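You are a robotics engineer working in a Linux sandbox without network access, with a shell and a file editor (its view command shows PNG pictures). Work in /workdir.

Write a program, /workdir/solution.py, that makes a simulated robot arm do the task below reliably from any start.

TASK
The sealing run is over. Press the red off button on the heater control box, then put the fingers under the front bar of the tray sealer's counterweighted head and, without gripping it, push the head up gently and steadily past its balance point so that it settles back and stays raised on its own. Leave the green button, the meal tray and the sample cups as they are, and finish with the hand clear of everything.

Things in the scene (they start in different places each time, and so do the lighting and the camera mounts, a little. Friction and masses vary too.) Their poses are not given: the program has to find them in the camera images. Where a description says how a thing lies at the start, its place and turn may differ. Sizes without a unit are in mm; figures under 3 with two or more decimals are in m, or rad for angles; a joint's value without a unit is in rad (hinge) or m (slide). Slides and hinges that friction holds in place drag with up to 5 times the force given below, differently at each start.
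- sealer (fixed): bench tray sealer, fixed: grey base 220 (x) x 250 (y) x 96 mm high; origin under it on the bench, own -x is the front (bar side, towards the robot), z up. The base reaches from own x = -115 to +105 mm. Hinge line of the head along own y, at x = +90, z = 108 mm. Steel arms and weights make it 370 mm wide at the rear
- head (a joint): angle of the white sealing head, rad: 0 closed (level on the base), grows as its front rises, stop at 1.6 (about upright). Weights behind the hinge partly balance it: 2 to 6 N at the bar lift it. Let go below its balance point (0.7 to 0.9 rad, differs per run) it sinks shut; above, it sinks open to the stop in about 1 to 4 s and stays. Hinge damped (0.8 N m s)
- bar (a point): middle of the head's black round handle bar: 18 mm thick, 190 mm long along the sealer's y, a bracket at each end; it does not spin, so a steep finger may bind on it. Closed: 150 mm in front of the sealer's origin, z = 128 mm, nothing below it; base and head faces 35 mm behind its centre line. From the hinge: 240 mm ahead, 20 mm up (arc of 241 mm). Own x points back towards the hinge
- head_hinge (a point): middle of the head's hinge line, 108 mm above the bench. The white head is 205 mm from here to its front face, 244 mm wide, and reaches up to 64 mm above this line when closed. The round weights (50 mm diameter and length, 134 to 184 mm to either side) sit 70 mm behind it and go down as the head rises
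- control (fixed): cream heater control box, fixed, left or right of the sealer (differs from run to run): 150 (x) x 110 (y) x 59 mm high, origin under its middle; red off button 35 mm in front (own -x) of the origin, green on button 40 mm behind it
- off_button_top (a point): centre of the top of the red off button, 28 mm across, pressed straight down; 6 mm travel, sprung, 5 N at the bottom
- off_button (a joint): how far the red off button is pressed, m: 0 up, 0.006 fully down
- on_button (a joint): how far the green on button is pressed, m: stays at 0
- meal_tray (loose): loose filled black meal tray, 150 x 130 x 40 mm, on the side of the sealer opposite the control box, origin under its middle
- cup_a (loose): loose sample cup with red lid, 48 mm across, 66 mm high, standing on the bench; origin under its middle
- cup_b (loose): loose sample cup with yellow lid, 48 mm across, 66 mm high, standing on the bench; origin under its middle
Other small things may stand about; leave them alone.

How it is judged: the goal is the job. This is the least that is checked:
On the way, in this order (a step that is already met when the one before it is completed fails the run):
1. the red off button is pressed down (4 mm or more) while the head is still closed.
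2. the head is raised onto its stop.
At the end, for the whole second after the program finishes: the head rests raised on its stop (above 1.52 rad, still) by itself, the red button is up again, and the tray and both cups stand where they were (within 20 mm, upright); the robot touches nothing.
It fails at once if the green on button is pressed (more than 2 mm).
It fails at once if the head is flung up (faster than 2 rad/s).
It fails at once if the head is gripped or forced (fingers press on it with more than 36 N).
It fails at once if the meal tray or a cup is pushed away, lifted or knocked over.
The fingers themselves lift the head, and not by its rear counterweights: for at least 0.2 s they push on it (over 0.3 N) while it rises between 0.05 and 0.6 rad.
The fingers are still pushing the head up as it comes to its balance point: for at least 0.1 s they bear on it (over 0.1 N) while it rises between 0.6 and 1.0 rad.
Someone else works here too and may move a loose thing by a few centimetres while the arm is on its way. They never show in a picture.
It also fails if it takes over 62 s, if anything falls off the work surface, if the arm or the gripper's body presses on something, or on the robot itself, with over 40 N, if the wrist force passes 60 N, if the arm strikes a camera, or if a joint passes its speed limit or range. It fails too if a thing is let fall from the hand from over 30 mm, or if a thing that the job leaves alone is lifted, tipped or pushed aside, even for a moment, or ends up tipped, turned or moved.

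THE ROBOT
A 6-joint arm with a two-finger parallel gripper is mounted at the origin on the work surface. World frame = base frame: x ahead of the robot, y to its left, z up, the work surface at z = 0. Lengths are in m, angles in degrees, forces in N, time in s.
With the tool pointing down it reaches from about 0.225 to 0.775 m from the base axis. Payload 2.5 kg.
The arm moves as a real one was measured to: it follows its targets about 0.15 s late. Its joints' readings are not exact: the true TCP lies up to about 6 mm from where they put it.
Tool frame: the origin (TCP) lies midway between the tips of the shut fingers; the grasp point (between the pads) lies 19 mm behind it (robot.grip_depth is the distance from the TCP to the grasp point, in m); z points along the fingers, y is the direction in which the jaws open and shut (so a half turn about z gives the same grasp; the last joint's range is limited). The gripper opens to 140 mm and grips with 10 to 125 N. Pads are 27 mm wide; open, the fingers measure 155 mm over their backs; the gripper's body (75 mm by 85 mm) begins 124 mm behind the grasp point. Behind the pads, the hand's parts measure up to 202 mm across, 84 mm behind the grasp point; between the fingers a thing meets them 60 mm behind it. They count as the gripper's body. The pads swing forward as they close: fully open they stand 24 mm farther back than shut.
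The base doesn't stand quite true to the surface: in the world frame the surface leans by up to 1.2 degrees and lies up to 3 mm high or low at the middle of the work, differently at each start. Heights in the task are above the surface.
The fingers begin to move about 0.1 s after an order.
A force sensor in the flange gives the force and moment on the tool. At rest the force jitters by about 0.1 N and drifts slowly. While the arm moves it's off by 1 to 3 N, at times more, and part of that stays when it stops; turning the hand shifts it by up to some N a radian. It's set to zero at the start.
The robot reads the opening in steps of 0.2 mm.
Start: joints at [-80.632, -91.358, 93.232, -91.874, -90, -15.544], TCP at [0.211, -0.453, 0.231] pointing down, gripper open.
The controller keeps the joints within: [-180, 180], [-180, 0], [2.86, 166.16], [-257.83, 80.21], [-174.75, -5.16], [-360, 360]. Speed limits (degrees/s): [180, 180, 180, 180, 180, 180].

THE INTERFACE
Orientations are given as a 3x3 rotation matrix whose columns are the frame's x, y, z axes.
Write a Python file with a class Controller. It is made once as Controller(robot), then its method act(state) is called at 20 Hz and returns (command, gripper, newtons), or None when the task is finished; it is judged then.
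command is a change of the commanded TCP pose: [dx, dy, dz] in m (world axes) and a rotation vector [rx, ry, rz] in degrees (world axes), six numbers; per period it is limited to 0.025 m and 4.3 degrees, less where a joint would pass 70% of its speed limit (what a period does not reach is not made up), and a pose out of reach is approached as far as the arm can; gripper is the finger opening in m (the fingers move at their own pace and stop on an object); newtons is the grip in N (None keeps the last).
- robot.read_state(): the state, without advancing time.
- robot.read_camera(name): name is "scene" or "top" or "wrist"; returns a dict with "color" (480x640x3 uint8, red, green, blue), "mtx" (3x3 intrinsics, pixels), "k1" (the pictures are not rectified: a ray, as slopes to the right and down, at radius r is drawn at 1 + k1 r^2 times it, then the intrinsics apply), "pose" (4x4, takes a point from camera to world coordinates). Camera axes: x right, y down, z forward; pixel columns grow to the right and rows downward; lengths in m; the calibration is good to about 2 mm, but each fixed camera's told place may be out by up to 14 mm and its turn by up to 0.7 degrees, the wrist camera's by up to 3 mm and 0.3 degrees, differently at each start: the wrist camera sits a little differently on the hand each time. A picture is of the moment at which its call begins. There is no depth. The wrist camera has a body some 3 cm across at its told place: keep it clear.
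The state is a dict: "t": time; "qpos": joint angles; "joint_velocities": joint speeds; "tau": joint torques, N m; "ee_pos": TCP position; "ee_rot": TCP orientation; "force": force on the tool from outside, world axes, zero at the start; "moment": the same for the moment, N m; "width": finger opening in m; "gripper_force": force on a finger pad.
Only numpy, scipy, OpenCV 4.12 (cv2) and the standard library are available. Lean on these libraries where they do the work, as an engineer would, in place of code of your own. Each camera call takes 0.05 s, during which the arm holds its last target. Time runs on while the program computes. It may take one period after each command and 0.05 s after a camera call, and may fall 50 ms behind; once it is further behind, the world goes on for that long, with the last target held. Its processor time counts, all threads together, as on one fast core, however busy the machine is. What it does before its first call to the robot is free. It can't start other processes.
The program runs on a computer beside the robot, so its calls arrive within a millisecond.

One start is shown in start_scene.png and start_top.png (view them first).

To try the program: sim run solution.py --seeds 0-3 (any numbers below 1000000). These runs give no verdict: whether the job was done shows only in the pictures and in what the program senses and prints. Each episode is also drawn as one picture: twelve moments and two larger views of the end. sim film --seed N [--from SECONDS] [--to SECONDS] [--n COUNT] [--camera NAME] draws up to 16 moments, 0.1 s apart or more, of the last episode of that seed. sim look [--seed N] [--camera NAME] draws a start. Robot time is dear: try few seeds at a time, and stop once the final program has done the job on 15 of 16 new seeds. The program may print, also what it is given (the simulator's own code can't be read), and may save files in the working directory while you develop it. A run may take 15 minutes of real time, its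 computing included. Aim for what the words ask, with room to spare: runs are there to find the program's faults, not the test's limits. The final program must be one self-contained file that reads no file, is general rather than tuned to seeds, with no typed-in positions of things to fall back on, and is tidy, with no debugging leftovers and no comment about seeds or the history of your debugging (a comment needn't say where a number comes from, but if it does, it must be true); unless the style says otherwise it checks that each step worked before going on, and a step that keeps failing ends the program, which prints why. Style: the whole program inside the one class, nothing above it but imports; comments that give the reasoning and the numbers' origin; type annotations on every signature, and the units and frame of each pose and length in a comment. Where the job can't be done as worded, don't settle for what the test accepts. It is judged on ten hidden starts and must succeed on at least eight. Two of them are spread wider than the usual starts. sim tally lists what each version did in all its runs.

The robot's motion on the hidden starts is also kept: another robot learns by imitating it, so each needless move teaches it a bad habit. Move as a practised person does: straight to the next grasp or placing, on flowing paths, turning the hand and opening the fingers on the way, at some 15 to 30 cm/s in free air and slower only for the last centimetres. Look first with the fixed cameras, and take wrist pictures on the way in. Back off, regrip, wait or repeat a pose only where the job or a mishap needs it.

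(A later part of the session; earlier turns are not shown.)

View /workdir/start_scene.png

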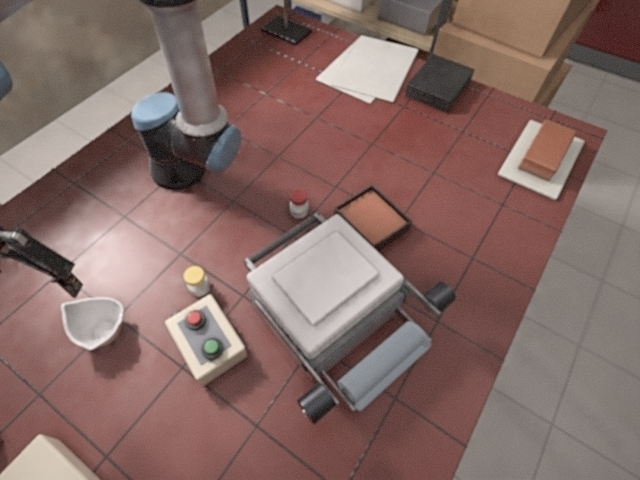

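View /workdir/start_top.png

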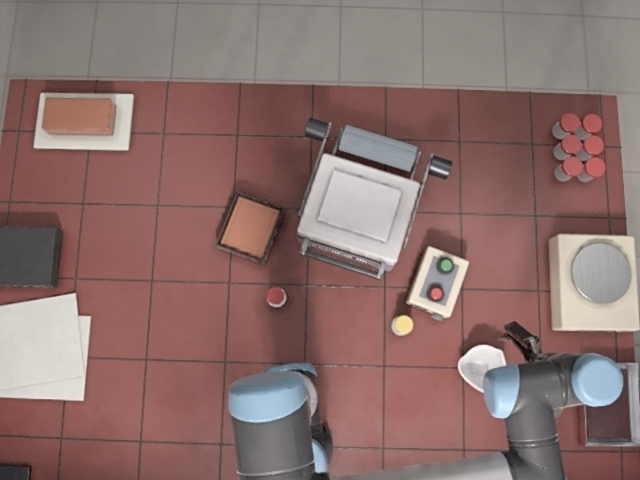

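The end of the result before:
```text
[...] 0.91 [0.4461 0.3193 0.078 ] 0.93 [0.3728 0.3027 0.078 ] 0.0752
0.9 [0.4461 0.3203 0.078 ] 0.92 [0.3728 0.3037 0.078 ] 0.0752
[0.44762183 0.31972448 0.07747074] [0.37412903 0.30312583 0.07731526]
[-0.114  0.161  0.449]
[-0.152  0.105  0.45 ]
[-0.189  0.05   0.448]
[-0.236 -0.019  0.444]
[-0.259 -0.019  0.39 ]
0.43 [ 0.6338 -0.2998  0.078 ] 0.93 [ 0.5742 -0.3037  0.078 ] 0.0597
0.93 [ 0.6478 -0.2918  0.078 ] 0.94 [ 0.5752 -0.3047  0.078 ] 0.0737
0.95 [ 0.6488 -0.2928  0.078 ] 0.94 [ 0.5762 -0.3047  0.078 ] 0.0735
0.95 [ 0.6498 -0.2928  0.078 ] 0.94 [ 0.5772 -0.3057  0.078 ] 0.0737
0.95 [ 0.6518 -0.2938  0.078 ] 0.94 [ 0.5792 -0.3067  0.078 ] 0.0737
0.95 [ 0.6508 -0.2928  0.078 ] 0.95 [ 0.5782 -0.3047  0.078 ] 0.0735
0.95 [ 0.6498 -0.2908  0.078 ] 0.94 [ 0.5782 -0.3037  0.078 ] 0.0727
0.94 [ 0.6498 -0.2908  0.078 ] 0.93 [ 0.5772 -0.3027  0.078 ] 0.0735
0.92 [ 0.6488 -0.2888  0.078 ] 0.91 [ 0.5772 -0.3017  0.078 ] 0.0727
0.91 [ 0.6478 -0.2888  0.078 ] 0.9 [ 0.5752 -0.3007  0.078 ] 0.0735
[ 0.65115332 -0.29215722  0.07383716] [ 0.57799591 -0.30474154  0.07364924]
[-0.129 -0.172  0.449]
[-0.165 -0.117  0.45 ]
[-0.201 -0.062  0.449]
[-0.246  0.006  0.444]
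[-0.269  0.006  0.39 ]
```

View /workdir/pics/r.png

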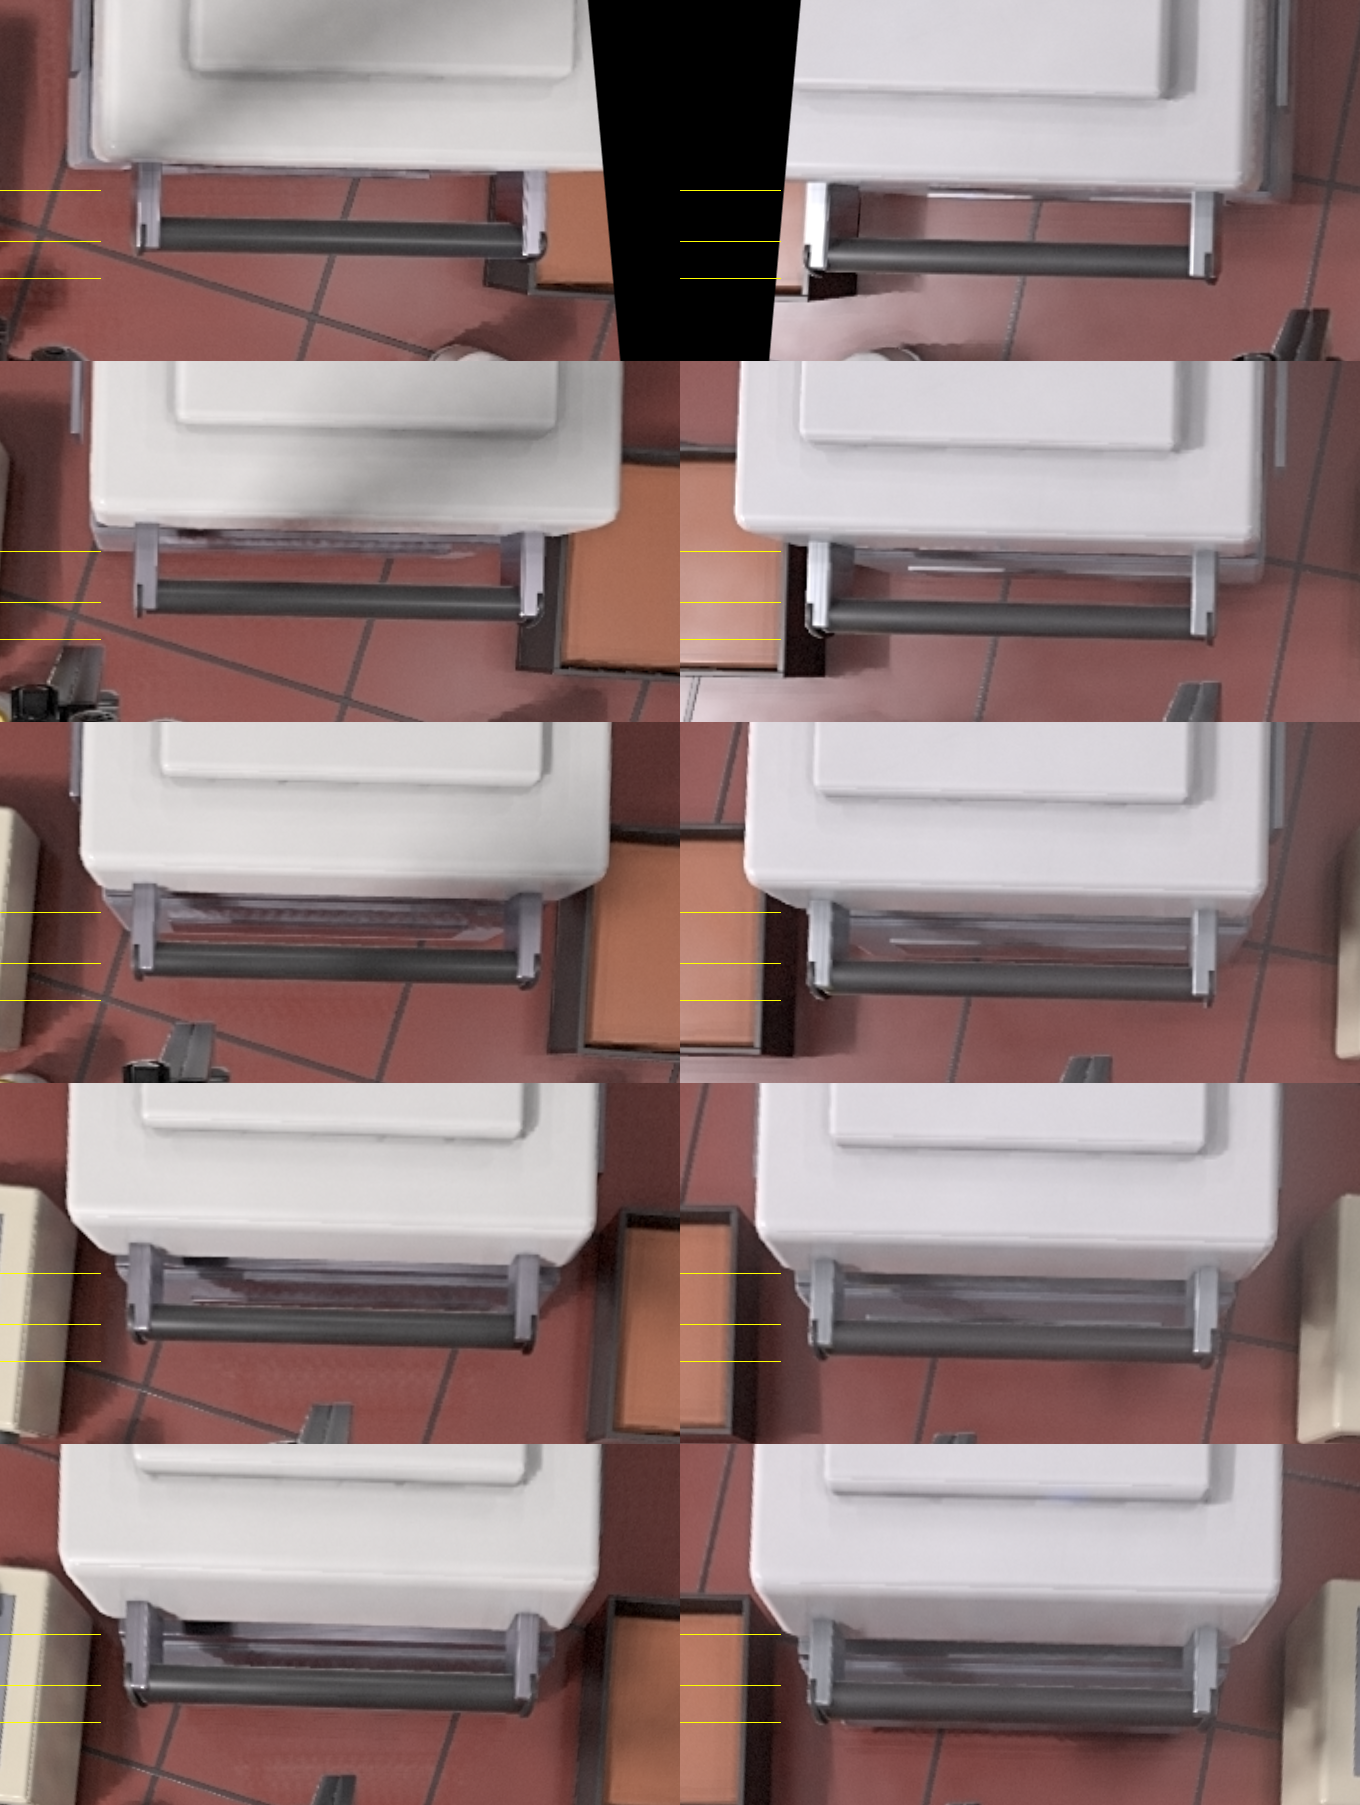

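```bash
cd /workdir; cat > solution.py <<'E'
from typing import Any, Callable, Generator, Optional, Sequence

import cv2
import numpy as np
from scipy.ndimage import gaussian_filter1d
from scipy.optimize import least_squares
from scipy.spatial.transform import Rotation


class Controller:
    """Press the heater's off button, then push the sealer's head up by its bar.

    The top camera finds the sealer and the control box to some 3 cm. Wrist pictures taken
    on the way in bring that to a few mm. The fingers stay shut for both jobs.

    Lengths are in m, angles in rad, forces in N, times in s. Two kinds of pose are used:
      hand pose  [x, y, z, yaw, pitch]: the TCP in the world frame; the fingers head along
                 yaw and dip by pitch below the horizontal, the jaw direction stays level,
                 and the wrist camera is on the upper side.
      thing pose [x, y, z, yaw]: the thing's origin in the world frame, and its turn about z.
    """

    Order = tuple[np.ndarray, float, float]
    Steps = Generator[Order, None, None]

    class Mishap(Exception):
        """A step did not work; the message says why."""

    # Robot, from its description.
    PERIOD = 0.05
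    LAG = 0.15
    GRIP = 10.0  # the least there is: the fingers only have to stay shut
    PAD_HALF_WIDTH = 0.0135  # m, along tool x
    TCP_TO_WRIST = 0.343  # m along tool z: UR5e link lengths fitted to the start pose

    # Sealer and control box, from the task: m, each in its own frame.
    HINGE = np.array([0.090, 0.0, 0.108])
    BAR = np.array([-0.150, 0.0, 0.128])
    BAR_RADIUS = 0.009
    HEAD_FRONT = -0.115
    HEAD_HALF_WIDTH = 0.122
    RED_X, GREEN_X = -0.035, 0.040
    BUTTON_RADIUS = 0.014
    # Heights above the bench that the task does not give, m, measured in wrist pictures.
    BUTTON_Z = 0.078
    HEAD_RIM_Z = 0.151  # the head's rounded upper side edges
    HEAD_CHIN_Z = 0.110  # the lower edge of its front face

    # Plan views: (x from, x to, y from, y to, rough colour in the top pictures), m, own frame.
    SEALER_PLAN = (
        (-0.115, 0.090, -0.122, 0.122, (215, 210, 208)),  # head
        (0.105, 0.160, -0.095, 0.095, (135, 145, 155)),  # film roll
        (0.115, 0.165, 0.134, 0.184, (60, 60, 60)),  # weights
        (0.115, 0.165, -0.184, -0.134, (60, 60, 60)),
        (-0.168, -0.150, -0.095, 0.095, (70, 65, 65)),  # bar
    )
    BOX_PLAN = (
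        (-0.075, 0.075, -0.055, 0.055, (215, 205, 180)),  # case
        (-0.058, 0.058, -0.030, 0.030, (130, 130, 135)),  # button plate
        (-0.048, -0.022, -0.013, 0.013, (205, 85, 85)),  # off button
        (0.027, 0.053, -0.013, 0.013, (85, 155, 100)),  # on button
    )

    # Motion.
    FREE_SPEED = 0.27  # m/s
    ACCELERATION = 0.7  # m/s^2
    LIFT_SPEED = 0.11  # m/s at the bar: under 0.5 rad/s, a quarter of what counts as flung
    RELEASE_ANGLE = 1.15  # rad of the head: 0.25 past the latest balance point
    BAR_GAP = 0.009  # m, finger to bar going in: twice the wrist camera's stated error
    FORCE_LIMIT = 20.0  # N: well over the sensor's drift, well under the 36 N allowed
    TRIES = 3

    def __init__(self, robot: Any) -> None:
        self.robot = robot
        self.state: dict = {}
        self.target = np.zeros(5)  # hand pose last commanded
        self.sealer = np.zeros(4)  # thing pose
        self.box = np.zeros(4)  # thing pose
        self.steps = self._job()

    def act(self, state: dict) -> Optional[Order]:
        self.state = state
        try:
            return next(self.steps, None)
        except self.Mishap as mishap:
            print(f"Giving up: {mishap}")
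            return None

    # ------------------------------------------------------------------ the job

    def _job(self) -> Steps:
        self.target = self._measured_pose()
        yield from self._keep_trying(self._survey, lambda: self._wait(0.3))
        yield from self._keep_trying(self._press_button, self._leave_button)
        yield from self._keep_trying(self._raise_head, self._leave_head)
        print("Done: the off button was pressed and the head rests on its stop.")

    def _keep_trying(self, step: Callable[[], Steps], recover: Callable[[], Steps]) -> Steps:
        """Run a step; after a mishap get clear and run it again, up to TRIES times."""
        for attempt in range(1, self.TRIES + 1):
            try:
                yield from step()
                return
            except self.Mishap as mishap:
                print(f"Try {attempt} failed: {mishap}")
                yield from self._halt()
                yield from recover()
                if attempt == self.TRIES:
                    raise

    def _survey(self) -> Steps:
        """Find both machines with the top camera, which the arm does not hide at the start."""
        picture = self.robot.read_camera("top")
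        self.sealer = self._find_plan(picture, self.SEALER_PLAN, 0.165, "sealer")
        self.box = self._find_plan(picture, self.BOX_PLAN, 0.062, "control box")
        yield self._order(self.target)

    def _button(self, height: float) -> np.ndarray:
        """Hand pose pointing down, height (m) over the red button, turned as for the bar."""
        point = self._to_world(self.box, [self.RED_X, 0.0, self.BUTTON_Z + height])
        return np.r_[point, self.sealer[3], np.pi / 2]

    def _press_button(self) -> Steps:
        # Crossing 0.15 m over the button clears the closed head by 55 mm. The pictures are
        # taken round the bend, before the fingers come to hide the button.
        path = self._rounded([self.target, self._button(0.15), self._button(0.012)], 0.08)
        yield from self._move(path, self.FREE_SPEED, end_speed=0.03,
                              look=self._look_at_buttons, look_at=(0.20, 0.12))
        yield from self._push_down()

    def _push_down(self) -> Steps:
        """Go straight down until the force shows that the button has bottomed."""
        free = self.state["force"][2]
        top = self._button(0.0)[2]
        while True:
            force = self.state["force"][2] - free
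            if force > 10.0:
                break
            if self.target[2] < top - 0.022:
                raise self.Mishap("no resistance where the off button should be")
            speed = np.interp(force, [1.0, 4.0], [0.025, 0.010])
            yield self._order(self.target - [0.0, 0.0, speed * self.PERIOD, 0.0, 0.0])

    def _leave_button(self) -> Steps:
        above = self.target.copy()
        above[2] = max(above[2], self._button(0.15)[2])
        yield from self._move(np.array([self.target, above]), 0.15, guarded=False)

    def _entry_pitch(self) -> float:
        """The flattest finger pitch (rad) with which the arm can get under the bar.

        A flat finger lifts best, but it puts the wrist close to the base axis. At 0.133 m
        from it the arm is singular, so the wrist stays 0.21 m out. Below 48 degrees the
        elbow would fold nearly to its limit.
        """
        for pitch in np.radians(np.arange(48.0, 69.0)):
            pose = self._under_bar(0.0, pitch, -0.015, self.BAR_GAP)
            if np.hypot(*self._wrist(pose)[:2]) > 0.21:
                break
        return float(pitch)

    def _under_bar(self, angle: float, pitch: float, reach: float, gap: float) -> np.ndarray:
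        """Hand pose for a head at angle: the fingers' upper side passes gap (m) below the
        bar, and their tips are reach (m) beyond it."""
        axes = self._axes(self.sealer[3], pitch)
        bar = self._to_world(self.sealer, self._swung(self.BAR, angle))
        below = self.BAR_RADIUS + self.PAD_HALF_WIDTH + gap
        return np.r_[bar - below * axes[:, 0] + reach * axes[:, 2], self.sealer[3], pitch]

    def _raise_head(self) -> Steps:
        pitch = self._entry_pitch()
        # The head's front face is 35 mm behind the bar. These reaches keep the tips about
        # 20 mm behind it all the way: 15 mm from the face, and too deep to slip off.
        first_reach, last_reach = 0.034, 0.020

        # Up off the button, round the bar's end, then down along the fingers' own line.
        before = self._under_bar(0.0, pitch, -0.075, self.BAR_GAP)
        before[4] += 0.2  # still steeper out here, which keeps the wrist away from the base
        lifted = np.r_[self.target[:2], before[2] + 0.01, self.target[3:]]
        mouth = self._under_bar(0.0, pitch, -0.010, self.BAR_GAP)
        inside = self._under_bar(0.0, pitch, first_reach, self.BAR_GAP)
        path = self._rounded([self.target, lifted, before, mouth, inside], 0.06)
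        speeds = np.interp(self._remaining(path), [0.04, 0.14], [0.09, self.FREE_SPEED])
        yield from self._move(path, speeds, look=self._look_at_sealer, look_at=(0.17, 0.10))

        # Follow the bar's arc, tilting until the fingers point at the hinge. They draw back
        # along themselves as they go, most while they are steep to the arc: friction on the
        # bar then pulls it upward, where sliding inward could wedge it.
        last_pitch = self.RELEASE_ANGLE + 0.08  # the bar stands 0.08 rad above the head's plane
        arc = [self._under_bar(self.RELEASE_ANGLE * part,
                               pitch + (last_pitch - pitch) * part,
                               last_reach + (first_reach - last_reach) * (1 - part) ** 2, 0.0)
               for part in np.linspace(0.0, 1.0, 24)]
        # Past the balance point the head runs on ahead, and the fingers draw straight out.
        clear = self._under_bar(self.RELEASE_ANGLE, last_pitch, -0.070, 0.0)
        path = self._rounded([self.target, *arc, clear], 0.02)
        to_go = self._remaining(path)
        speeds = np.minimum(np.interp(to_go[0] - to_go, [0.012, 0.05], [0.04, 1.0]),
                            np.interp(to_go, [0.06, 0.08], [0.18, self.LIFT_SPEED]))
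        yield from self._move(path, speeds)
        yield from self._await_stop()

    def _await_stop(self) -> Steps:
        for _ in range(12):
            self.robot.read_camera("wrist")
            yield from self._wait(0.25)

    def _leave_head(self) -> Steps:
        yield from self._wait(0.3)

    # ------------------------------------------------------------------ motion

    def _order(self, pose: np.ndarray) -> Order:
        """The command that takes the target to this hand pose, fingers shut."""
        turn = self._axes(*pose[3:]) @ self._axes(*self.target[3:]).T
        command = np.r_[pose[:3] - self.target[:3],
                        Rotation.from_matrix(turn).as_rotvec(degrees=True)]
        self.target = pose
        return command, 0.0, self.GRIP

    def _wait(self, seconds: float) -> Steps:
        for _ in range(round(seconds / self.PERIOD)):
            yield self._order(self.target)

    def _halt(self) -> Steps:
        """Stop where the hand is now, and take that as the target once it has settled."""
        yield self._order(self._measured_pose())
        yield from self._wait(3 * self.LAG)
        self.target = self._measured_pose()

    def _move(self, path: np.ndarray, speeds: float | np.ndarray, end_speed: float = 0.0,
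              look: Optional[Callable[[], Optional[np.ndarray]]] = None,
              look_at: Sequence[float] = (), guarded: bool = True) -> Steps:
        """Follow a path of hand poses at up to speeds (m/s), with smooth starts and stops.

        With look_at (m) of the path left, look() takes a picture and returns how far the
        goal has shifted (a change of hand pose), or None if it saw nothing. The shift is
        blended in without stopping. The hand does not go on to a goal it has not seen.
        """
        to_go = self._remaining(path)
        times = self._timing(path, speeds, end_speed)
        pending, seen = list(look_at), False
        shift, applied = np.zeros(5), np.zeros(5)
        free = self.state["force"]
        start, clock = self.state["t"], 0.0
        while clock < times[-1]:
            if guarded and np.linalg.norm(self.state["force"] - free) > self.FORCE_LIMIT:
                raise self.Mishap("the hand met too much resistance")
            if pending and np.interp(clock, times, to_go) < pending[0]:
                pending.pop(0)
                change = look()
                if change is not None:
                    shift, seen = shift + change, True
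                if not (pending or seen):
                    raise self.Mishap("the wrist camera did not find the goal")
            # The period that a picture costs is made up over the next two.
            clock = min(clock + 1.5 * self.PERIOD, self.state["t"] - start + self.PERIOD)
            applied += (shift - applied) * (0.25 if clock < times[-1] else 1.0)
            yield self._order(applied + [np.interp(clock, times, column) for column in path.T])

    def _timing(self, path: np.ndarray, speeds: float | np.ndarray,
                end_speed: float) -> np.ndarray:
        """Time (s) at each pose of the path. The wrist is held to the free speed too, since
        it moves faster than the tips when the hand tilts, and sets the joints' speeds."""
        tip = -np.diff(self._remaining(path))
        wrist = np.linalg.norm(np.diff(self._wrist(path), axis=0), axis=1)
        speed = np.broadcast_to(speeds, len(path)).copy()
        speed[1:] = np.minimum(speed[1:], self.FREE_SPEED * tip / np.maximum(wrist, 1e-9))
        speed[0], speed[-1] = 0.0, end_speed
        gain = 2 * self.ACCELERATION * tip
        for i in range(len(tip)):
            speed[i + 1] = min(speed[i + 1], np.sqrt(speed[i] ** 2 + gain[i]))
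        for i in reversed(range(len(tip))):
            speed[i] = min(speed[i], np.sqrt(speed[i + 1] ** 2 + gain[i]))
        return np.r_[0.0, np.cumsum(2 * tip / np.maximum(speed[1:] + speed[:-1], 1e-3))]

    def _rounded(self, corners: Sequence[np.ndarray], radius: float) -> np.ndarray:
        """Hand poses about 2 mm apart along straight legs, each corner cut by a parabola
        that starts up to radius (m) before it."""
        poses = [corners[0]]
        part = np.linspace(0.0, 1.0, 20)[:, None]
        for last, corner, following in zip(corners, corners[1:], corners[2:]):
            first, second = (
                corner + (end - corner) * radius
                / max(np.linalg.norm((end - corner)[:3]), 2 * radius) for end in (last, following))
            poses.extend((1 - part) ** 2 * first + 2 * part * (1 - part) * corner
                         + part ** 2 * second)
        poses = np.array([*poses, corners[-1]])
        along = -self._remaining(poses)
        even = np.linspace(along[0], 0.0, int(-along[0] / 0.002) + 3)
        return np.column_stack([np.interp(even, along, column) for column in poses.T])

    @staticmethod
    def _remaining(path: np.ndarray) -> np.ndarray:
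        """Length (m) that the TCP still has to travel, at each pose of the path."""
        legs = np.linalg.norm(np.diff(path[:, :3], axis=0), axis=1)
        return np.r_[np.cumsum(legs[::-1])[::-1], 0.0]

    # ------------------------------------------------------------------ geometry

    def _measured_pose(self) -> np.ndarray:
        """Hand pose as the joints read it."""
        axes = self.state["ee_rot"]
        return np.r_[self.state["ee_pos"], np.arctan2(axes[0, 1], -axes[1, 1]),
                     np.arctan2(-axes[2, 2], axes[2, 0])]

    @staticmethod
    def _axes(yaw: float, pitch: float) -> np.ndarray:
        """Tool axes (columns) in the world frame."""
        return Rotation.from_euler("ZYX", [yaw, pitch - np.pi / 2, np.pi]).as_matrix()

    def _wrist(self, pose: np.ndarray) -> np.ndarray:
        """World position (m) of the wrist's centre for one hand pose or many."""
        yaw, pitch = pose[..., 3], pose[..., 4]
        along = np.stack([np.cos(pitch) * np.cos(yaw), np.cos(pitch) * np.sin(yaw),
                          -np.sin(pitch)], axis=-1)
        return pose[..., :3] - self.TCP_TO_WRIST * along

    @staticmethod
    def _to_world(thing: np.ndarray, points: Any) -> np.ndarray:
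        """Points (m) from a thing's own frame to the world frame."""
        turn = Rotation.from_euler("z", thing[3]).as_matrix()
        return thing[:3] + np.asarray(points) @ turn.T

    def _swung(self, points: np.ndarray, angle: float) -> np.ndarray:
        """Where points of the closed head are with the head at angle: m, sealer frame."""
        turn = Rotation.from_euler("y", angle).as_matrix()
        return self.HINGE + (points - self.HINGE) @ turn.T

    # ------------------------------------------------------------------ vision

    @staticmethod
    def _sample(picture: dict, points: np.ndarray) -> np.ndarray:
        """Colours at a 2-D grid of world points (m); black outside the picture."""
        local = (points - picture["pose"][:3, 3]) @ picture["pose"][:3, :3]
        slopes = local[..., :2] / local[..., 2:]
        slopes *= 1 + picture["k1"] * (slopes ** 2).sum(axis=-1, keepdims=True)
        pixels = slopes * np.diag(picture["mtx"])[:2] + picture["mtx"][:2, 2]
        colours = cv2.remap(picture["color"], pixels.astype(np.float32), None, cv2.INTER_LINEAR)
        return colours.astype(np.float32)

    @staticmethod
    def _grid(half: float, cell: float) -> np.ndarray:
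        """Level square grid of points (m) about the origin."""
        ticks = np.arange(-round(half / cell), round(half / cell) + 1) * cell
        return np.stack(np.meshgrid(ticks, ticks, [0.0], indexing="ij"), axis=-1)[:, :, 0]

    def _find_plan(self, picture: dict, plan: Sequence[tuple], height: float,
                   name: str) -> np.ndarray:
        """Thing pose at which a plan view, lying height (m) over the bench, matches best."""
        cell = 0.005
        # Everything ahead of the robot that a thing within its reach could cover.
        points = (self._grid(0.6, cell) + [0.6, 0.0, height])[26:-26]
        view = self._sample(picture, points)
        bench = np.median(view, axis=(0, 1))
        grid = self._grid(max(abs(side) for part in plan for side in part[:4]) + 0.015, cell)
        margin = len(grid) // 2
        best, pose = 0.0, np.zeros(4)
        for yaw in np.radians(np.arange(-54.0, 55.0, 6.0)):  # both face the robot
            x, y, _ = np.moveaxis(self._to_world(np.array([0, 0, 0, -yaw]), grid), -1, 0)
            drawing = np.full(grid.shape, bench, np.float32)
            for x0, x1, y0, y1, colour in plan:
                drawing[(x > x0) & (x < x1) & (y > y0) & (y < y1)] = colour
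            _, score, _, (column, row) = cv2.minMaxLoc(
                cv2.matchTemplate(view, drawing, cv2.TM_CCOEFF_NORMED))
            if score > best:
                best, pose = score, np.r_[points[row + margin, column + margin, :2], 0.0, yaw]
        if best < 0.6:
            raise self.Mishap(f"the top camera shows no {name} (best match {best:.2f})")
        return pose

    def _find_button(self, picture: dict, guess: np.ndarray, channel: int,
                     reach: float) -> Optional[np.ndarray]:
        """World point (m), level with guess and within reach (m) of it, at which a disc of
        the button's size and colour shows. Its black collar sets it off from the red bench."""
        cell, collar = 0.001, 0.023
        points = guess + self._grid(reach + collar, cell)
        view = self._sample(picture, points)
        tint = (view[..., channel] - np.delete(view, channel, axis=2).max(axis=2)).clip(0)
        disc = np.linalg.norm(self._grid(collar, cell), axis=2) < self.BUTTON_RADIUS
        _, score, _, (column, row) = cv2.minMaxLoc(
            cv2.matchTemplate(tint, disc.astype(np.float32), cv2.TM_CCOEFF_NORMED))
        return points[row + len(disc) // 2, column + len(disc) // 2] if score > 0.8 else None

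    def _look_at_buttons(self) -> Optional[np.ndarray]:
        """Correct the box's pose from a wrist picture; return the shift of the press pose.

        The green button is sought first: nothing else is like it, while a cup has a red lid.
        """
        picture = self.robot.read_camera("wrist")
        guess = self._to_world(self.box, [self.GREEN_X, 0.0, self.BUTTON_Z])
        green = self._find_button(picture, guess, 1, 0.05)
        if green is None:
            return None
        before = self._button(0.0)
        red = self._find_button(picture, before[:3] + green - guess, 0, 0.025)
        if red is None:
            return None
        shift = red - before[:3]
        self.box[:3] += shift
        self.sealer[:3] += shift  # the top camera's error is much the same for both
        return self._button(0.0) - before

    def _find_edge(self, picture: dict, sealer: np.ndarray, ends: np.ndarray,
                   outward: np.ndarray, radius: float, reach: float) -> Optional[tuple]:
        """Seek the outline of a short straight part, within reach (m) of where it should be.

        ends (m) and the level direction outward are in the sealer's frame. A part with a
        radius is the black bar, darker in red than the bench beyond it; one without is an
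        edge of the white head, whiter than whatever is beyond it. Returns the camera's
        place and the ray to the outline's middle (world frame), then ends and radius.
        """
        cell = 0.0005
        across = radius + np.arange(-reach, reach, cell)
        points = self._to_world(sealer, np.linspace(*ends, 24) + across[:, None, None] * outward)
        view = self._sample(picture, points)
        level = view[..., 0] if radius else -view.min(axis=2)
        rise = gaussian_filter1d(np.median(level, axis=1), 2.5, order=1, mode="nearest")
        best = int(np.argmax(rise))
        if rise[best] < 2.0:  # a step of about 13 grey levels
            return None
        eye = picture["pose"][:3, 3]
        return eye, points[best].mean(axis=0) - eye, ends, radius

    def _misses(self, sealer: np.ndarray, edges: Sequence[tuple]) -> np.ndarray:
        """Distance (m) by which each ray misses its outline with the sealer at this pose."""
        eyes, rays, ends, radii = (np.array(column) for column in zip(*edges))
        ends = self._to_world(sealer, ends)
        normals = np.cross(rays, ends[:, 1] - ends[:, 0])
        normals /= np.linalg.norm(normals, axis=1, keepdims=True)
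        return ((eyes - ends[:, 0]) * normals).sum(axis=1) - radii

    def _look_at_sealer(self) -> Optional[np.ndarray]:
        """Correct the sealer's pose from a wrist picture; return the shift at the bar.

        The head's outline is unmistakable, so it is sought widely, and its width gives the
        range. That puts the bar's front edge near enough to be told from the base's shadows.
        """
        picture = self.robot.read_camera("wrist")
        forward, left = np.array([-1.0, 0.0, 0.0]), np.array([0.0, 1.0, 0.0])
        head, bar = [], []
        for y in (-0.08, -0.04, 0.0, 0.04):  # between the brackets
            span = np.outer([y, y + 0.04], left)
            head.append((span + [self.HEAD_FRONT, 0.0, self.HEAD_CHIN_Z], forward, 0.0))
            bar.append((span + self.BAR, forward, self.BAR_RADIUS))
        for side in (left, -left):
            rim = side * self.HEAD_HALF_WIDTH + [0.0, 0.0, self.HEAD_RIM_Z]
            for x in (0.09, 0.06, 0.03):
                head.append((rim + np.outer([x, x - 0.03], forward), side, 0.0))

        # How far off the pose may be (m, m, m, rad), weighed against 1 mm on an edge.
        weights = 0.001 / np.array([0.03, 0.03, 0.005, 0.1])
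        pose = self.sealer
        for parts, reach in ((head, 0.030), (head + bar, 0.008)):
            edges = [self._find_edge(picture, pose, *part, reach) for part in parts]
            edges = [edge for edge in edges if edge is not None]
            if len(edges) < 6:
                return None
            pose = least_squares(
                lambda p: np.r_[self._misses(p, edges), (p - self.sealer) * weights],
                pose, loss="soft_l1", f_scale=0.001, x_scale=0.01, max_nfev=15).x
        good = np.abs(self._misses(pose, edges)) < 0.002
        on_bar = np.array([edge[3] > 0 for edge in edges])
        if good.sum() < 8 or (good & on_bar).sum() < 2:
            return None
        before = self._under_bar(0.0, self.target[4], 0.0, 0.0)
        self.sealer = pose
        return self._under_bar(0.0, self.target[4], 0.0, 0.0) - before
E
cat > off.py <<'E'
import pickle,time,numpy as np,solution
np.set_printoptions(precision=4,suppress=True,linewidth=200)
class R:
    def read_camera(s,n):return s.p
r=R();c=solution.Controller(r)
m=c._misses
def mm(p,e): c.last=m(p,e);return c.last
c._misses=mm
for f,sh in (('0.585',[0,0]),('0.655',[.013,-.021])):
    S,B,pics,log=pickle.load(open(f'ex_{f}.pkl','rb'))
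    for st,p in pics[5:]:
      for e in ([0,0,0,0],[-.015,.015,0,.06]):
        r.p=p;c.sealer=np.r_[S[1:3]+sh,0,S[3]]+e;t=time.process_time();o=c._look_at_sealer()
        print(o is not None,c.sealer,c._to_world(c.sealer,c.BAR),(c.last*1e3).round(1),round(time.process_time()-t,3))
for k in range(12):
    r.p=pickle.load(open(f'data/s{k}.pkl','rb'))['top'];next(c._survey());print(c.sealer,c.box,np.degrees(c._entry_pitch()))
E
python3 off.py
```

```text
False [0.585  0.105  0.     0.3142] [0.4423 0.0586 0.128 ] [  7.    8.    9.   10.5  -0.2   0.5   1.2   0.5  -1.2  -3.3 -13.9 -13.  -12.  -11. ] 0.065
False [0.57   0.12   0.     0.3742] [0.4304 0.0652 0.128 ] [  7.    8.4   9.8  11.7  -0.3   0.5   1.8   0.5  -1.2  -2.8 -14.  -12.6 -10.8  -9.4] 0.054
False [0.585  0.105  0.     0.3142] [0.4423 0.0586 0.128 ] [13.5 13.7 19.6 13.4  0.1  0.2  0.3 -0.1 -0.4 -0.3 -6.2 -6.1 -5.9 -5.8] 0.049
False [0.57   0.12   0.     0.3742] [0.4304 0.0652 0.128 ] [13.4 13.4 20.3 14.   0.2  0.2  0.2 -0.3 -0.2 -0.2 -5.9 -5.9 -5.3 -5.2] 0.048
False [0.585  0.105  0.     0.3142] [0.4423 0.0586 0.128 ] [16.  16.  16.  16.   0.2  0.2  0.2 -0.2 -0.2 -0.2 -4.4 -4.4 -4.4 -4.4] 0.045
False [0.57   0.12   0.     0.3742] [0.4304 0.0652 0.128 ] [16.3 16.3 15.9 16.4  0.2  0.2  0.2 -0.3 -0.2 -0.2 -4.7 -4.1 -4.  -4. ] 0.049
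False [0.585  0.105  0.     0.3142] [0.4423 0.0586 0.128 ] [18.4 14.1 18.8 18.6  0.1  0.2  0.3 -0.2 -0.  -0.4 -3.8 -4.  -3.4 -3.2] 0.052
False [0.57   0.12   0.     0.3742] [0.4304 0.0652 0.128 ] [ 7.1 14.  19.  19.  -0.1  0.2  0.5 -0.1 -0.2 -0.3 -4.3 -3.8 -3.3 -2.8] 0.055
False [0.585  0.105  0.     0.3142] [0.4423 0.0586 0.128 ] [12.3 12.7 12.8 20.   0.1  0.1  0.2 -0.2 -0.1 -0.1 -3.5 -3.5 -3.  -2.5] 0.044
False [0.57   0.12   0.     0.3742] [0.4304 0.0652 0.128 ] [12.3 12.7 13.1 20.2  0.1  0.   0.3 -0.2 -0.3  0.  -3.7 -3.3 -2.8 -2.4] 0.054
False [ 0.668  -0.031   0.      0.2094] [ 0.5213 -0.0622  0.128 ] [ 9.7  8.8  7.9  4.  -0.2  0.8  1.8 -0.1 -0.2 -0.9 -6.1 -7.5 -8.4 -9.8] 0.055
False [ 0.653  -0.016   0.      0.2694] [ 0.5084 -0.0559  0.128 ] [ -0.2   0.5   1.1  -0.3   0.4 -31.7] 0.052
False [ 0.668  -0.031   0.      0.2094] [ 0.5213 -0.0622  0.128 ] [  3.9   5.7   0.7   0.6  -1.2   0.5   1.9  -1.7  -0.4   1.3 -20.9 -19.1 -17.2] 0.042
False [ 0.653  -0.016   0.      0.2694] [ 0.5084 -0.0559  0.128 ] [11.5 11.4 11.4  3.9 -0.1  0.3  0.6 -0.1 -0.2 -0.3 -4.4 -4.  -4.6 -4.6] 0.063
False [ 0.668  -0.031   0.      0.2094] [ 0.5213 -0.0622  0.128 ] [ -0.    0.2   0.4   0.6  -0.2   0.    0.7  -0.2   0.1  -0.1 -20.3] 0.043
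False [ 0.653  -0.016   0.      0.2694] [ 0.5084 -0.0559  0.128 ] [ -0.1   0.3   0.3   0.7  -0.4   0.1   0.6  -0.4   0.2  -0.2 -20.7] 0.055
False [ 0.668  -0.031   0.      0.2094] [ 0.5213 -0.0622  0.128 ] [18.8 18.6 18.5 18.4 -0.1  0.3  0.7 -0.1 -0.1 -0.7 -3.4 -3.5 -3.6 -3.8] 0.058
False [ 0.653  -0.016   0.      0.2694] [ 0.5084 -0.0559  0.128 ] [18.7 19.  18.8 18.6 -0.   0.3  0.6 -0.1 -0.3 -0.4 -3.4 -3.2 -3.4 -3.6] 0.052
False [ 0.668  -0.031   0.      0.2094] [ 0.5213 -0.0622  0.128 ] [  0.1   0.6   1.    1.5  -0.5   0.3   0.7  -0.4  -0.   -0.1 -22.7 -22.2] 0.039
False [ 0.653  -0.016   0.      0.2694] [ 0.5084 -0.0559  0.128 ] [ -0.    0.8   1.1   1.5  -0.5   0.2   1.   -0.3  -0.   -0.2 -22.6 -22.2] 0.046
[ 0.61    0.02    0.     -0.1047] [ 0.475  -0.205   0.     -0.1047] 49.0
[ 0.655  -0.01    0.      0.2094] [ 0.6    -0.28    0.      0.1047] 48.00000000000001
[ 0.665   0.005   0.     -0.4189] [ 0.46   -0.165   0.     -0.5236] 48.00000000000001
[0.61   0.05   0.     0.3142] [ 0.585  -0.22    0.      0.2094] 48.00000000000001
[ 0.6     0.      0.     -0.2094] [ 0.455  -0.215   0.     -0.3142] 48.00000000000001
[0.585  0.105  0.     0.3142] [0.41   0.31   0.     0.2094] 53.0
[ 0.585   0.05    0.     -0.2094] [ 0.54    0.31    0.     -0.2094] 48.00000000000001
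[ 0.57   -0.06    0.     -0.3142] [ 0.405  -0.265   0.     -0.2094] 54.0
[ 0.625  -0.07    0.     -0.3142] [ 0.61    0.19    0.     -0.3142] 48.00000000000001
[ 0.61   -0.055   0.      0.2094] [0.475  0.175  0.     0.2094] 48.00000000000001
[ 0.645  -0.025   0.     -0.3142] [ 0.475  -0.225   0.     -0.2094] 48.00000000000001
[ 0.635  -0.03    0.     -0.2094] [ 0.58    0.235   0.     -0.3142] 48.00000000000001
```

```bash
cd /workdir; python3 - <<'E'
s=open('solution.py').read()
s=s.replace("normals = np.cross(rays, ends[:, 1] - ends[:, 0])","normals = np.cross(rays, ends[:, 0] - ends[:, 1])  # on the bar they point forward")
s=s.replace('''        turn = Rotation.from_euler("z", thing[3]).as_matrix()
''','''        turn = cv2.Rodrigues(np.array([0.0, 0.0, thing[3]]))[0]
''').replace('''Rotation.from_euler("y", angle).as_matrix()''','cv2.Rodrigues(np.array([0.0, angle, 0.0]))[0]')
open('solution.py','w').write(s)
E
python3 off.py | head -20
```

```text
True [ 0.5943  0.1106 -0.0153  0.3014] [0.451  0.0661 0.1127] [-1.  -1.3 -1.6 -2.4 -0.1 -0.3 -0.5 -0.8  1.3  3.7  2.   1.7  1.3  1. ] 0.047
True [ 0.5943  0.1107 -0.0155  0.3007] [0.451  0.0663 0.1125] [-0.9 -1.2 -1.5 -2.2 -0.2 -0.1 -0.6 -0.9  1.4  3.6  2.2  1.9  1.1  0.8] 0.045
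True [0.5948 0.1085 0.0025 0.2925] [0.4511 0.0653 0.1305] [-0.8 -0.9 -6.9 -0.6 -0.1 -0.1 -0.2 -0.1  0.3  0.2  1.1  1.   0.9  0.8] 0.038
True [0.5947 0.1087 0.0024 0.2948] [0.4512 0.0651 0.1304] [-0.6 -0.5 -7.2 -0.7 -0.2 -0.1 -0.   0.   0.1  0.2  0.8  1.   0.6  0.8] 0.043
True [0.5941 0.1086 0.0012 0.2917] [0.4504 0.0654 0.1292] [-1.4 -1.5 -1.5 -1.5 -0.2 -0.2 -0.2  0.2  0.2  0.2  1.4  1.3  1.3  1.3] 0.041
True [0.594  0.1087 0.0013 0.2943] [0.4505 0.0652 0.1293] [-1.6 -1.6 -1.1 -1.6 -0.1 -0.2 -0.2  0.2  0.2  0.2  1.7  1.2  1.2  1.2] 0.049
True [0.592  0.1088 0.001  0.2862] [0.4481 0.0664 0.129 ] [-4.3  0.4 -4.1 -3.6 -0.2 -0.1 -0.1 -0.1 -0.   0.5  0.5  1.1  0.7  0.8] 0.044
True [0.5914 0.1081 0.0016 0.2769] [0.4471 0.067  0.1296] [ 5.9 -0.2 -4.4 -3.5 -0.4 -0.1  0.2 -0.7  0.1  0.9 -0.3  0.1  0.6  1. ] 0.044
True [0.5899 0.1084 0.002  0.2787] [0.4456 0.0672 0.13  ] [ 0.7  0.8  1.4 -5.5 -0.3  0.1  0.5 -0.5 -0.1  0.4 -0.8 -0.2 -0.1 -0. ] 0.038
True [0.5898 0.1085 0.0022 0.2797] [0.4456 0.0671 0.1302] [ 0.7  0.9  1.1 -5.6 -0.4  0.2  0.3 -0.6  0.1  0.2 -0.6 -0.4 -0.2  0.1] 0.043
True [ 0.6719 -0.0146 -0.0529  0.1851] [ 0.5245 -0.0422  0.0751] [ 0.6  0.6  0.5  3.5  1.6  0.1 -1.5  0.3 -0.2 -0.2 -1.3 -0.8 -0.9 -0.4] 0.045
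False [ 0.653  -0.016   0.      0.2694] [ 0.5084 -0.0559  0.128 ] [ 0.2 -0.5 -1.1  0.3 -0.4 13.8] 0.047
True [ 0.6705 -0.029   0.0011  0.2294] [ 0.5244 -0.0631  0.1291] [-4.  -5.5 -0.2  0.2  1.2 -0.4 -1.6  1.3  0.3 -1.2  3.2  1.6  0.1] 0.04
True [ 0.6787 -0.0287 -0.0016  0.1889] [ 0.5314 -0.0569  0.1264] [ 0.9  0.9  0.8  8.2  0.6  0.2 -0.3 -0.1 -0.1 -0.2 -0.9 -1.4 -1.  -1.1] 0.044
False [ 0.668  -0.031   0.      0.2094] [ 0.5213 -0.0622  0.128 ] [ 0.  -0.2 -0.4 -0.6  0.2 -0.  -0.7  0.2 -0.1  0.1  2.3] 0.036
False [ 0.653  -0.016   0.      0.2694] [ 0.5084 -0.0559  0.128 ] [ 0.1 -0.3 -0.3 -0.7  0.4 -0.1 -0.6  0.3 -0.2  0.2  2.7] 0.042
False [ 0.668  -0.031   0.      0.2094] [ 0.5213 -0.0622  0.128 ] [-2.9 -2.8 -2.7 -2.6  0.1 -0.3 -0.7  0.1  0.1  0.7  1.9  2.   2.1  2.2] 0.048
False [ 0.653  -0.016   0.      0.2694] [ 0.5084 -0.0559  0.128 ] [-2.7 -3.  -2.8 -2.6  0.  -0.3 -0.6  0.1  0.3  0.4  2.1  1.8  2.   2.2] 0.041
False [ 0.668  -0.031   0.      0.2094] [ 0.5213 -0.0622  0.128 ] [-0.1 -0.5 -1.  -1.4  0.5 -0.3 -0.7  0.3  0.   0.1  4.7  4.2] 0.039
False [ 0.653  -0.016   0.      0.2694] [ 0.5084 -0.0559  0.128 ] [ 0.  -0.7 -1.1 -1.4  0.5 -0.2 -0.9  0.3  0.   0.2  4.6  4.3] 0.044
```

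```bash
cd /workdir; cat > prof.py <<'E'
import pickle,numpy as np,solution,cv2
c=solution.Controller(None);cols=[]
for f,pose in (('0.585',[.594,.1086,.001,.29]),('0.655',[.678,-.029,-.002,.19])):
    S,B,pics,log=pickle.load(open(f'ex_{f}.pkl','rb'));rows=[]
    for st,p in pics[5:]:
        x,y=np.meshgrid(np.arange(-.08,-.2,-.0005),np.linspace(-.08,.08,40),indexing='ij')
        v=np.median(c._sample(p,c._to_world(np.array(pose),np.stack([x,y,x*0+.128],-1))),1)
        im=np.full((260,720,3),255,'u1')
        for xx in(-.115,-.141,-.159):cv2.line(im,(int((-.08-xx)*6000),0),(int((-.08-xx)*6000),259),(0,0,0))
        for k,col in enumerate([(0,0,255),(0,160,0),(255,0,0)]):cv2.polylines(im,[np.c_[np.arange(len(v))*3,255-v[:,k]].astype('i4')],0,col)
        im[-1]=0;rows.append(im)
    cols.append(np.vstack(rows))
cv2.imwrite('pics/p.png',np.hstack(cols))
E
python3 prof.py
```

View /workdir/pics/p.png

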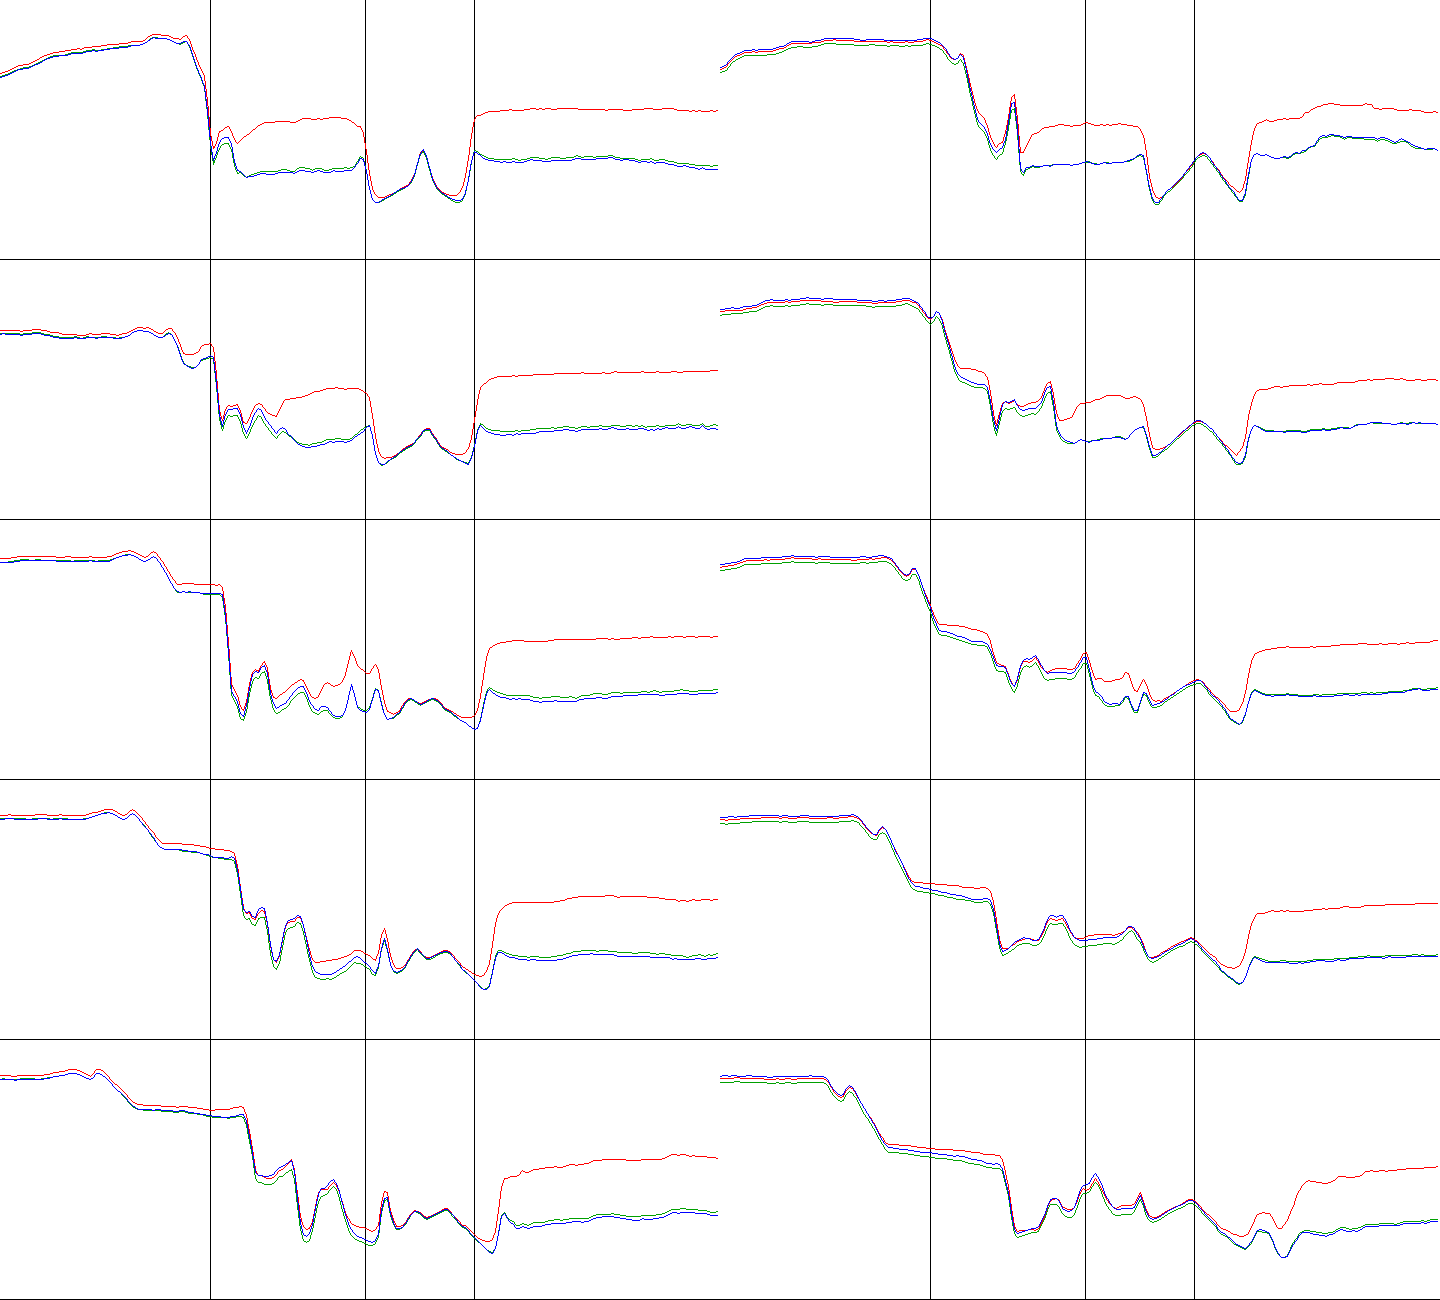

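```bash
cd /workdir; python3 - <<'E'
s=open('solution.py').read()
a=s.index("    def _look_at_sealer")
s=s[:a]+'''    def _look_at_sealer(self) -> Optional[np.ndarray]:
        """Correct the sealer's pose from a wrist picture; return the shift at the bar.

        The bar's front edge gives the distance and the turn; the head's two sides give the
        middle and, by how far apart they look, the height.
        """
        picture = self.robot.read_camera("wrist")
        forward, left = np.array([-1.0, 0.0, 0.0]), np.array([0.0, 1.0, 0.0])
        parts = [(self.BAR + np.outer([y, y + 0.04], left), forward, self.BAR_RADIUS)
                 for y in (-0.08, -0.04, 0.0, 0.04)]  # between the brackets
        for side in (left, -left):
            rim = side * self.HEAD_HALF_WIDTH + [0.0, 0.0, self.HEAD_RIM_Z]
            parts += [(rim + np.outer([x, x - 0.03], forward), side, 0.0)
                      for x in (0.09, 0.06, 0.03)]

        # How far off the pose may be (m, m, m, rad), weighed against 1 mm on an edge.
        weights = 0.001 / np.array([0.03, 0.03, 0.005, 0.1])
        pose = self.sealer
        for reach in (0.028, 0.008):
            edges = [self._find_edge(picture, pose, *part, reach) for part in parts]
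            edges = [edge for edge in edges if edge is not None]
            if len(edges) < 6:
                return None
            pose = least_squares(
                lambda p: np.r_[self._misses(p, edges), (p - self.sealer) * weights],
                pose, loss="soft_l1", f_scale=0.001, x_scale=0.01, max_nfev=15).x
        good = np.abs(self._misses(pose, edges)) < 0.002
        on_bar = np.array([edge[3] > 0 for edge in edges])
        if (good & on_bar).sum() < 3 or (good & ~on_bar).sum() < 4 or abs(pose[2]) > 0.02:
            return None
        before = self._under_bar(0.0, self.target[4], 0.0, 0.0)
        self.sealer = pose
        return self._under_bar(0.0, self.target[4], 0.0, 0.0) - before
'''
s=s.replace('''        level = view[..., 0] if radius else -view.min(axis=2)
        rise = gaussian_filter1d(np.median(level, axis=1), 2.5, order=1, mode="nearest")
        best = int(np.argmax(rise))
        if rise[best] < 2.0:  # a step of about 13 grey levels
            return None
''','''        level = np.log(20.0 + np.median(view[..., 0] if radius else view.min(axis=2), axis=1))
        # A wide search is blurred more, so that thin glints on the steel do not count.
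        blur = reach / cell / 9
        rise = gaussian_filter1d(level if radius else -level, blur, order=1, mode="nearest")
        best = int(np.argmax(rise))
        if rise[best] * blur * np.sqrt(2 * np.pi) < 0.1:  # a step of under 10 %
            return None
''')
s=s.replace("    HEAD_CHIN_Z = 0.110  # the lower edge of its front face\n","").replace("    HEAD_FRONT = -0.115\n","")
s=s.replace("look_at=(0.17, 0.10)","look_at=(0.175, 0.13)").replace("BAR_GAP = 0.009  # m, finger to bar going in: twice the wrist camera's stated error","BAR_GAP = 0.012  # m, finger to bar going in: the wrist camera's and the joints' errors, added")
s=s.replace("[0.012, 0.05], [0.04, 1.0]","[0.016, 0.05], [0.045, 0.2]")
open('solution.py','w').write(s)
E
python3 off.py | head -20
mkdir -p logs; cat > dev.py <<'E'
import sys,pickle,os,time;sys.path.insert(0,'/workdir')
import numpy as np, solution
np.set_printoptions(precision=4,suppress=True,linewidth=200)
class Tap:
    def __init__(s,r,c): s.r=r;s.c=c
    def read_camera(s,n):
        p=s.r.read_camera(n);s.c.pics.append((s.c.state,n,p,s.c.sealer.copy(),s.c.box.copy()));return p
class Controller(solution.Controller):
    def __init__(s,r):
        s.pics=[];s.log=[];s.phase='';super().__init__(Tap(r,s))
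    def act(s,st):
        o=super().act(st);s.log.append((st,s.target.copy(),s.phase))
        if o is None:
            k=len(os.listdir('/workdir/logs'));pickle.dump((s.pics,s.log,s.sealer,s.box),open(f'/workdir/logs/{k}.pkl','wb'));print('log',k)
        return o
    def _look_at_buttons(s):
        o=super()._look_at_buttons();print(round(s.state['t'],2),'buttons',o);return o
    def _look_at_sealer(s):
        o=super()._look_at_sealer();e=s.pics[-1][2]['pose'][:3,3];print(round(s.state['t'],2),'sealer',o,s.sealer,'eye',s._to_world(np.r_[0,0,0,-s.sealer[3]],e-s.sealer[:3]),'pitch',round(np.degrees(s._entry_pitch())));return o
    def _push_down(s):
        s.phase='press';yield from super()._push_down();s.phase='after'
E
sim run dev.py --seeds 1-1
```

```text
True [ 0.5929  0.1101 -0.0159  0.2964] [0.4494 0.0663 0.1121] [ 0.3  0.  -0.3 -0.1  0.1 -0.1 -0.3 -2.1  0.3  2.8] 0.07
True [ 0.5929  0.1099 -0.0166  0.2969] [0.4495 0.066  0.1114] [ 0.4  0.2 -0.5 -0.1  0.  -0.1 -0.2 -2.2  0.3  2.5] 0.041
True [0.594  0.1084 0.0025 0.2937] [0.4505 0.0649 0.1305] [ 0.1 -0.1 -0.2  0.1  0.2  0.  -0.1 -0.1 -0.2  0.1] 0.031
True [0.594  0.1085 0.0027 0.2964] [0.4505 0.0647 0.1307] [-0.   0.2 -0.2 -0.   0.1 -0.1  0.1  0.  -0.2  0. ] 0.049
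True [0.5928 0.1081 0.0016 0.2893] [0.449  0.0653 0.1296] [ 0.   0.2 -0.2 -0.  -0.1  0.   0.1 -0.1 -0.   0.1] 0.037
True [0.5929 0.1081 0.0013 0.2932] [0.4493 0.0647 0.1293] [ 0.2 -0.2 -0.1 -0.  -0.   0.   0.1 -0.1 -0.   0. ] 0.048
True [0.5912 0.1085 0.0014 0.2898] [0.4474 0.0657 0.1294] [ 0.2 -0.2 -0.1  0.  -0.   0.   0.1 -0.1 -0.   0. ] 0.051
True [0.5911 0.1084 0.0017 0.2903] [0.4474 0.0655 0.1297] [ 0.   0.2 -0.2 -0.   0.2 -0.1 -0.  -0.1 -0.   0.1] 0.042
True [0.5901 0.1087 0.0025 0.288 ] [0.4463 0.0661 0.1305] [ 0.1  0.1  0.1 -0.3  0.   0.   0.1 -0.2 -0.2  0.3] 0.037
True [0.59   0.1089 0.0025 0.2868] [0.4461 0.0665 0.1305] [-0.   0.2  0.  -0.2  0.   0.2 -0.1 -0.2 -0.   0.1] 0.038
False [ 0.668  -0.031   0.      0.2094] [ 0.5213 -0.0622  0.128 ] [ 0.2 -0.2 -0.1  0.1  1.2 -0.3 -1.8 -0.7  0.3  0.8] 0.066
False [ 0.653  -0.016   0.      0.2694] [ 0.5084 -0.0559  0.128 ] [ 0.2  0.2  0.1 -0.5 -0.6 -0.3  1. ] 0.06
True [ 0.6694 -0.0309 -0.0005  0.1882] [ 0.5221 -0.0589  0.1275] [-0.1 -0.2  0.2  0.1  0.4 -0.  -0.5  0.1  0.  -0.1] 0.039
False [ 0.653  -0.016   0.      0.2694] [ 0.5084 -0.0559  0.128 ] [ 0.1  0.1  0.1 -0.3 -0.3  0.2  0.4 -0.  -0.2  0. ] 0.058
True [ 0.6695 -0.0303 -0.0023  0.1885] [ 0.5222 -0.0584  0.1257] [-0.  -0.2  0.2  0.   0.5 -0.1 -0.6 -0.2  0.2  0.1] 0.05
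True [ 0.6696 -0.0307 -0.0021  0.1844] [ 0.5221 -0.0582  0.1259] [-0.1  0.1 -0.1  0.1  0.5 -0.2 -0.5 -0.1  0.   0.2] 0.053
True [ 0.6702 -0.0309 -0.003   0.1847] [ 0.5227 -0.0584  0.125 ] [-0.1 -0.   0.   0.1  0.4 -0.1 -0.5 -0.   0.   0.1] 0.046
True [ 0.6699 -0.0309 -0.0028  0.1849] [ 0.5224 -0.0584  0.1252] [-0.1 -0.   0.   0.1  0.4 -0.1 -0.5 -0.   0.   0.1] 0.049
True [ 0.6637 -0.0323 -0.0027  0.1676] [ 0.5158 -0.0573  0.1253] [-0.1  0.6  0.8 -4.2 -0.2 -0.   0.1 -0.6 -0.   1. ] 0.054
True [ 0.6634 -0.0323 -0.0027  0.1685] [ 0.5156 -0.0575  0.1253] [-0.1  0.9  0.5 -4.6 -0.2 -0.1  0.1 -0.9  0.2  0.8] 0.055
seed 1: ran (14.93 s, 0.08 s of it while the program computed)
  peaks (forces smoothed over 0.04 s; joint_speed as a share of its limit): {'wrist_N': 17.52, 'joint_speed': 0.33}
  printed:
    1.53 buttons [ 0.012 -0.021  0.     0.     0.   ]
    1.83 buttons [ 0.001 -0.001  0.     0.     0.   ]
    4.98 sealer [ 0.001   0.0053 -0.0065 -0.023   0.    ] [ 0.6697 -0.0306 -0.0065  0.1864] eye [-0.1924 -0.1276  0.4074] pitch 48
    5.23 sealer [-0.001   0.0011  0.0045 -0.0018  0.    ] [ 0.6688 -0.0298 -0.002   0.1846] eye [-0.2267 -0.0862  0.3981] pitch 48
    Done: the off button was pressed and the head rests on its stop.
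    log 0
seed 1 drawn, picture: /workdir/pics/film_15_1.png
1 run
```

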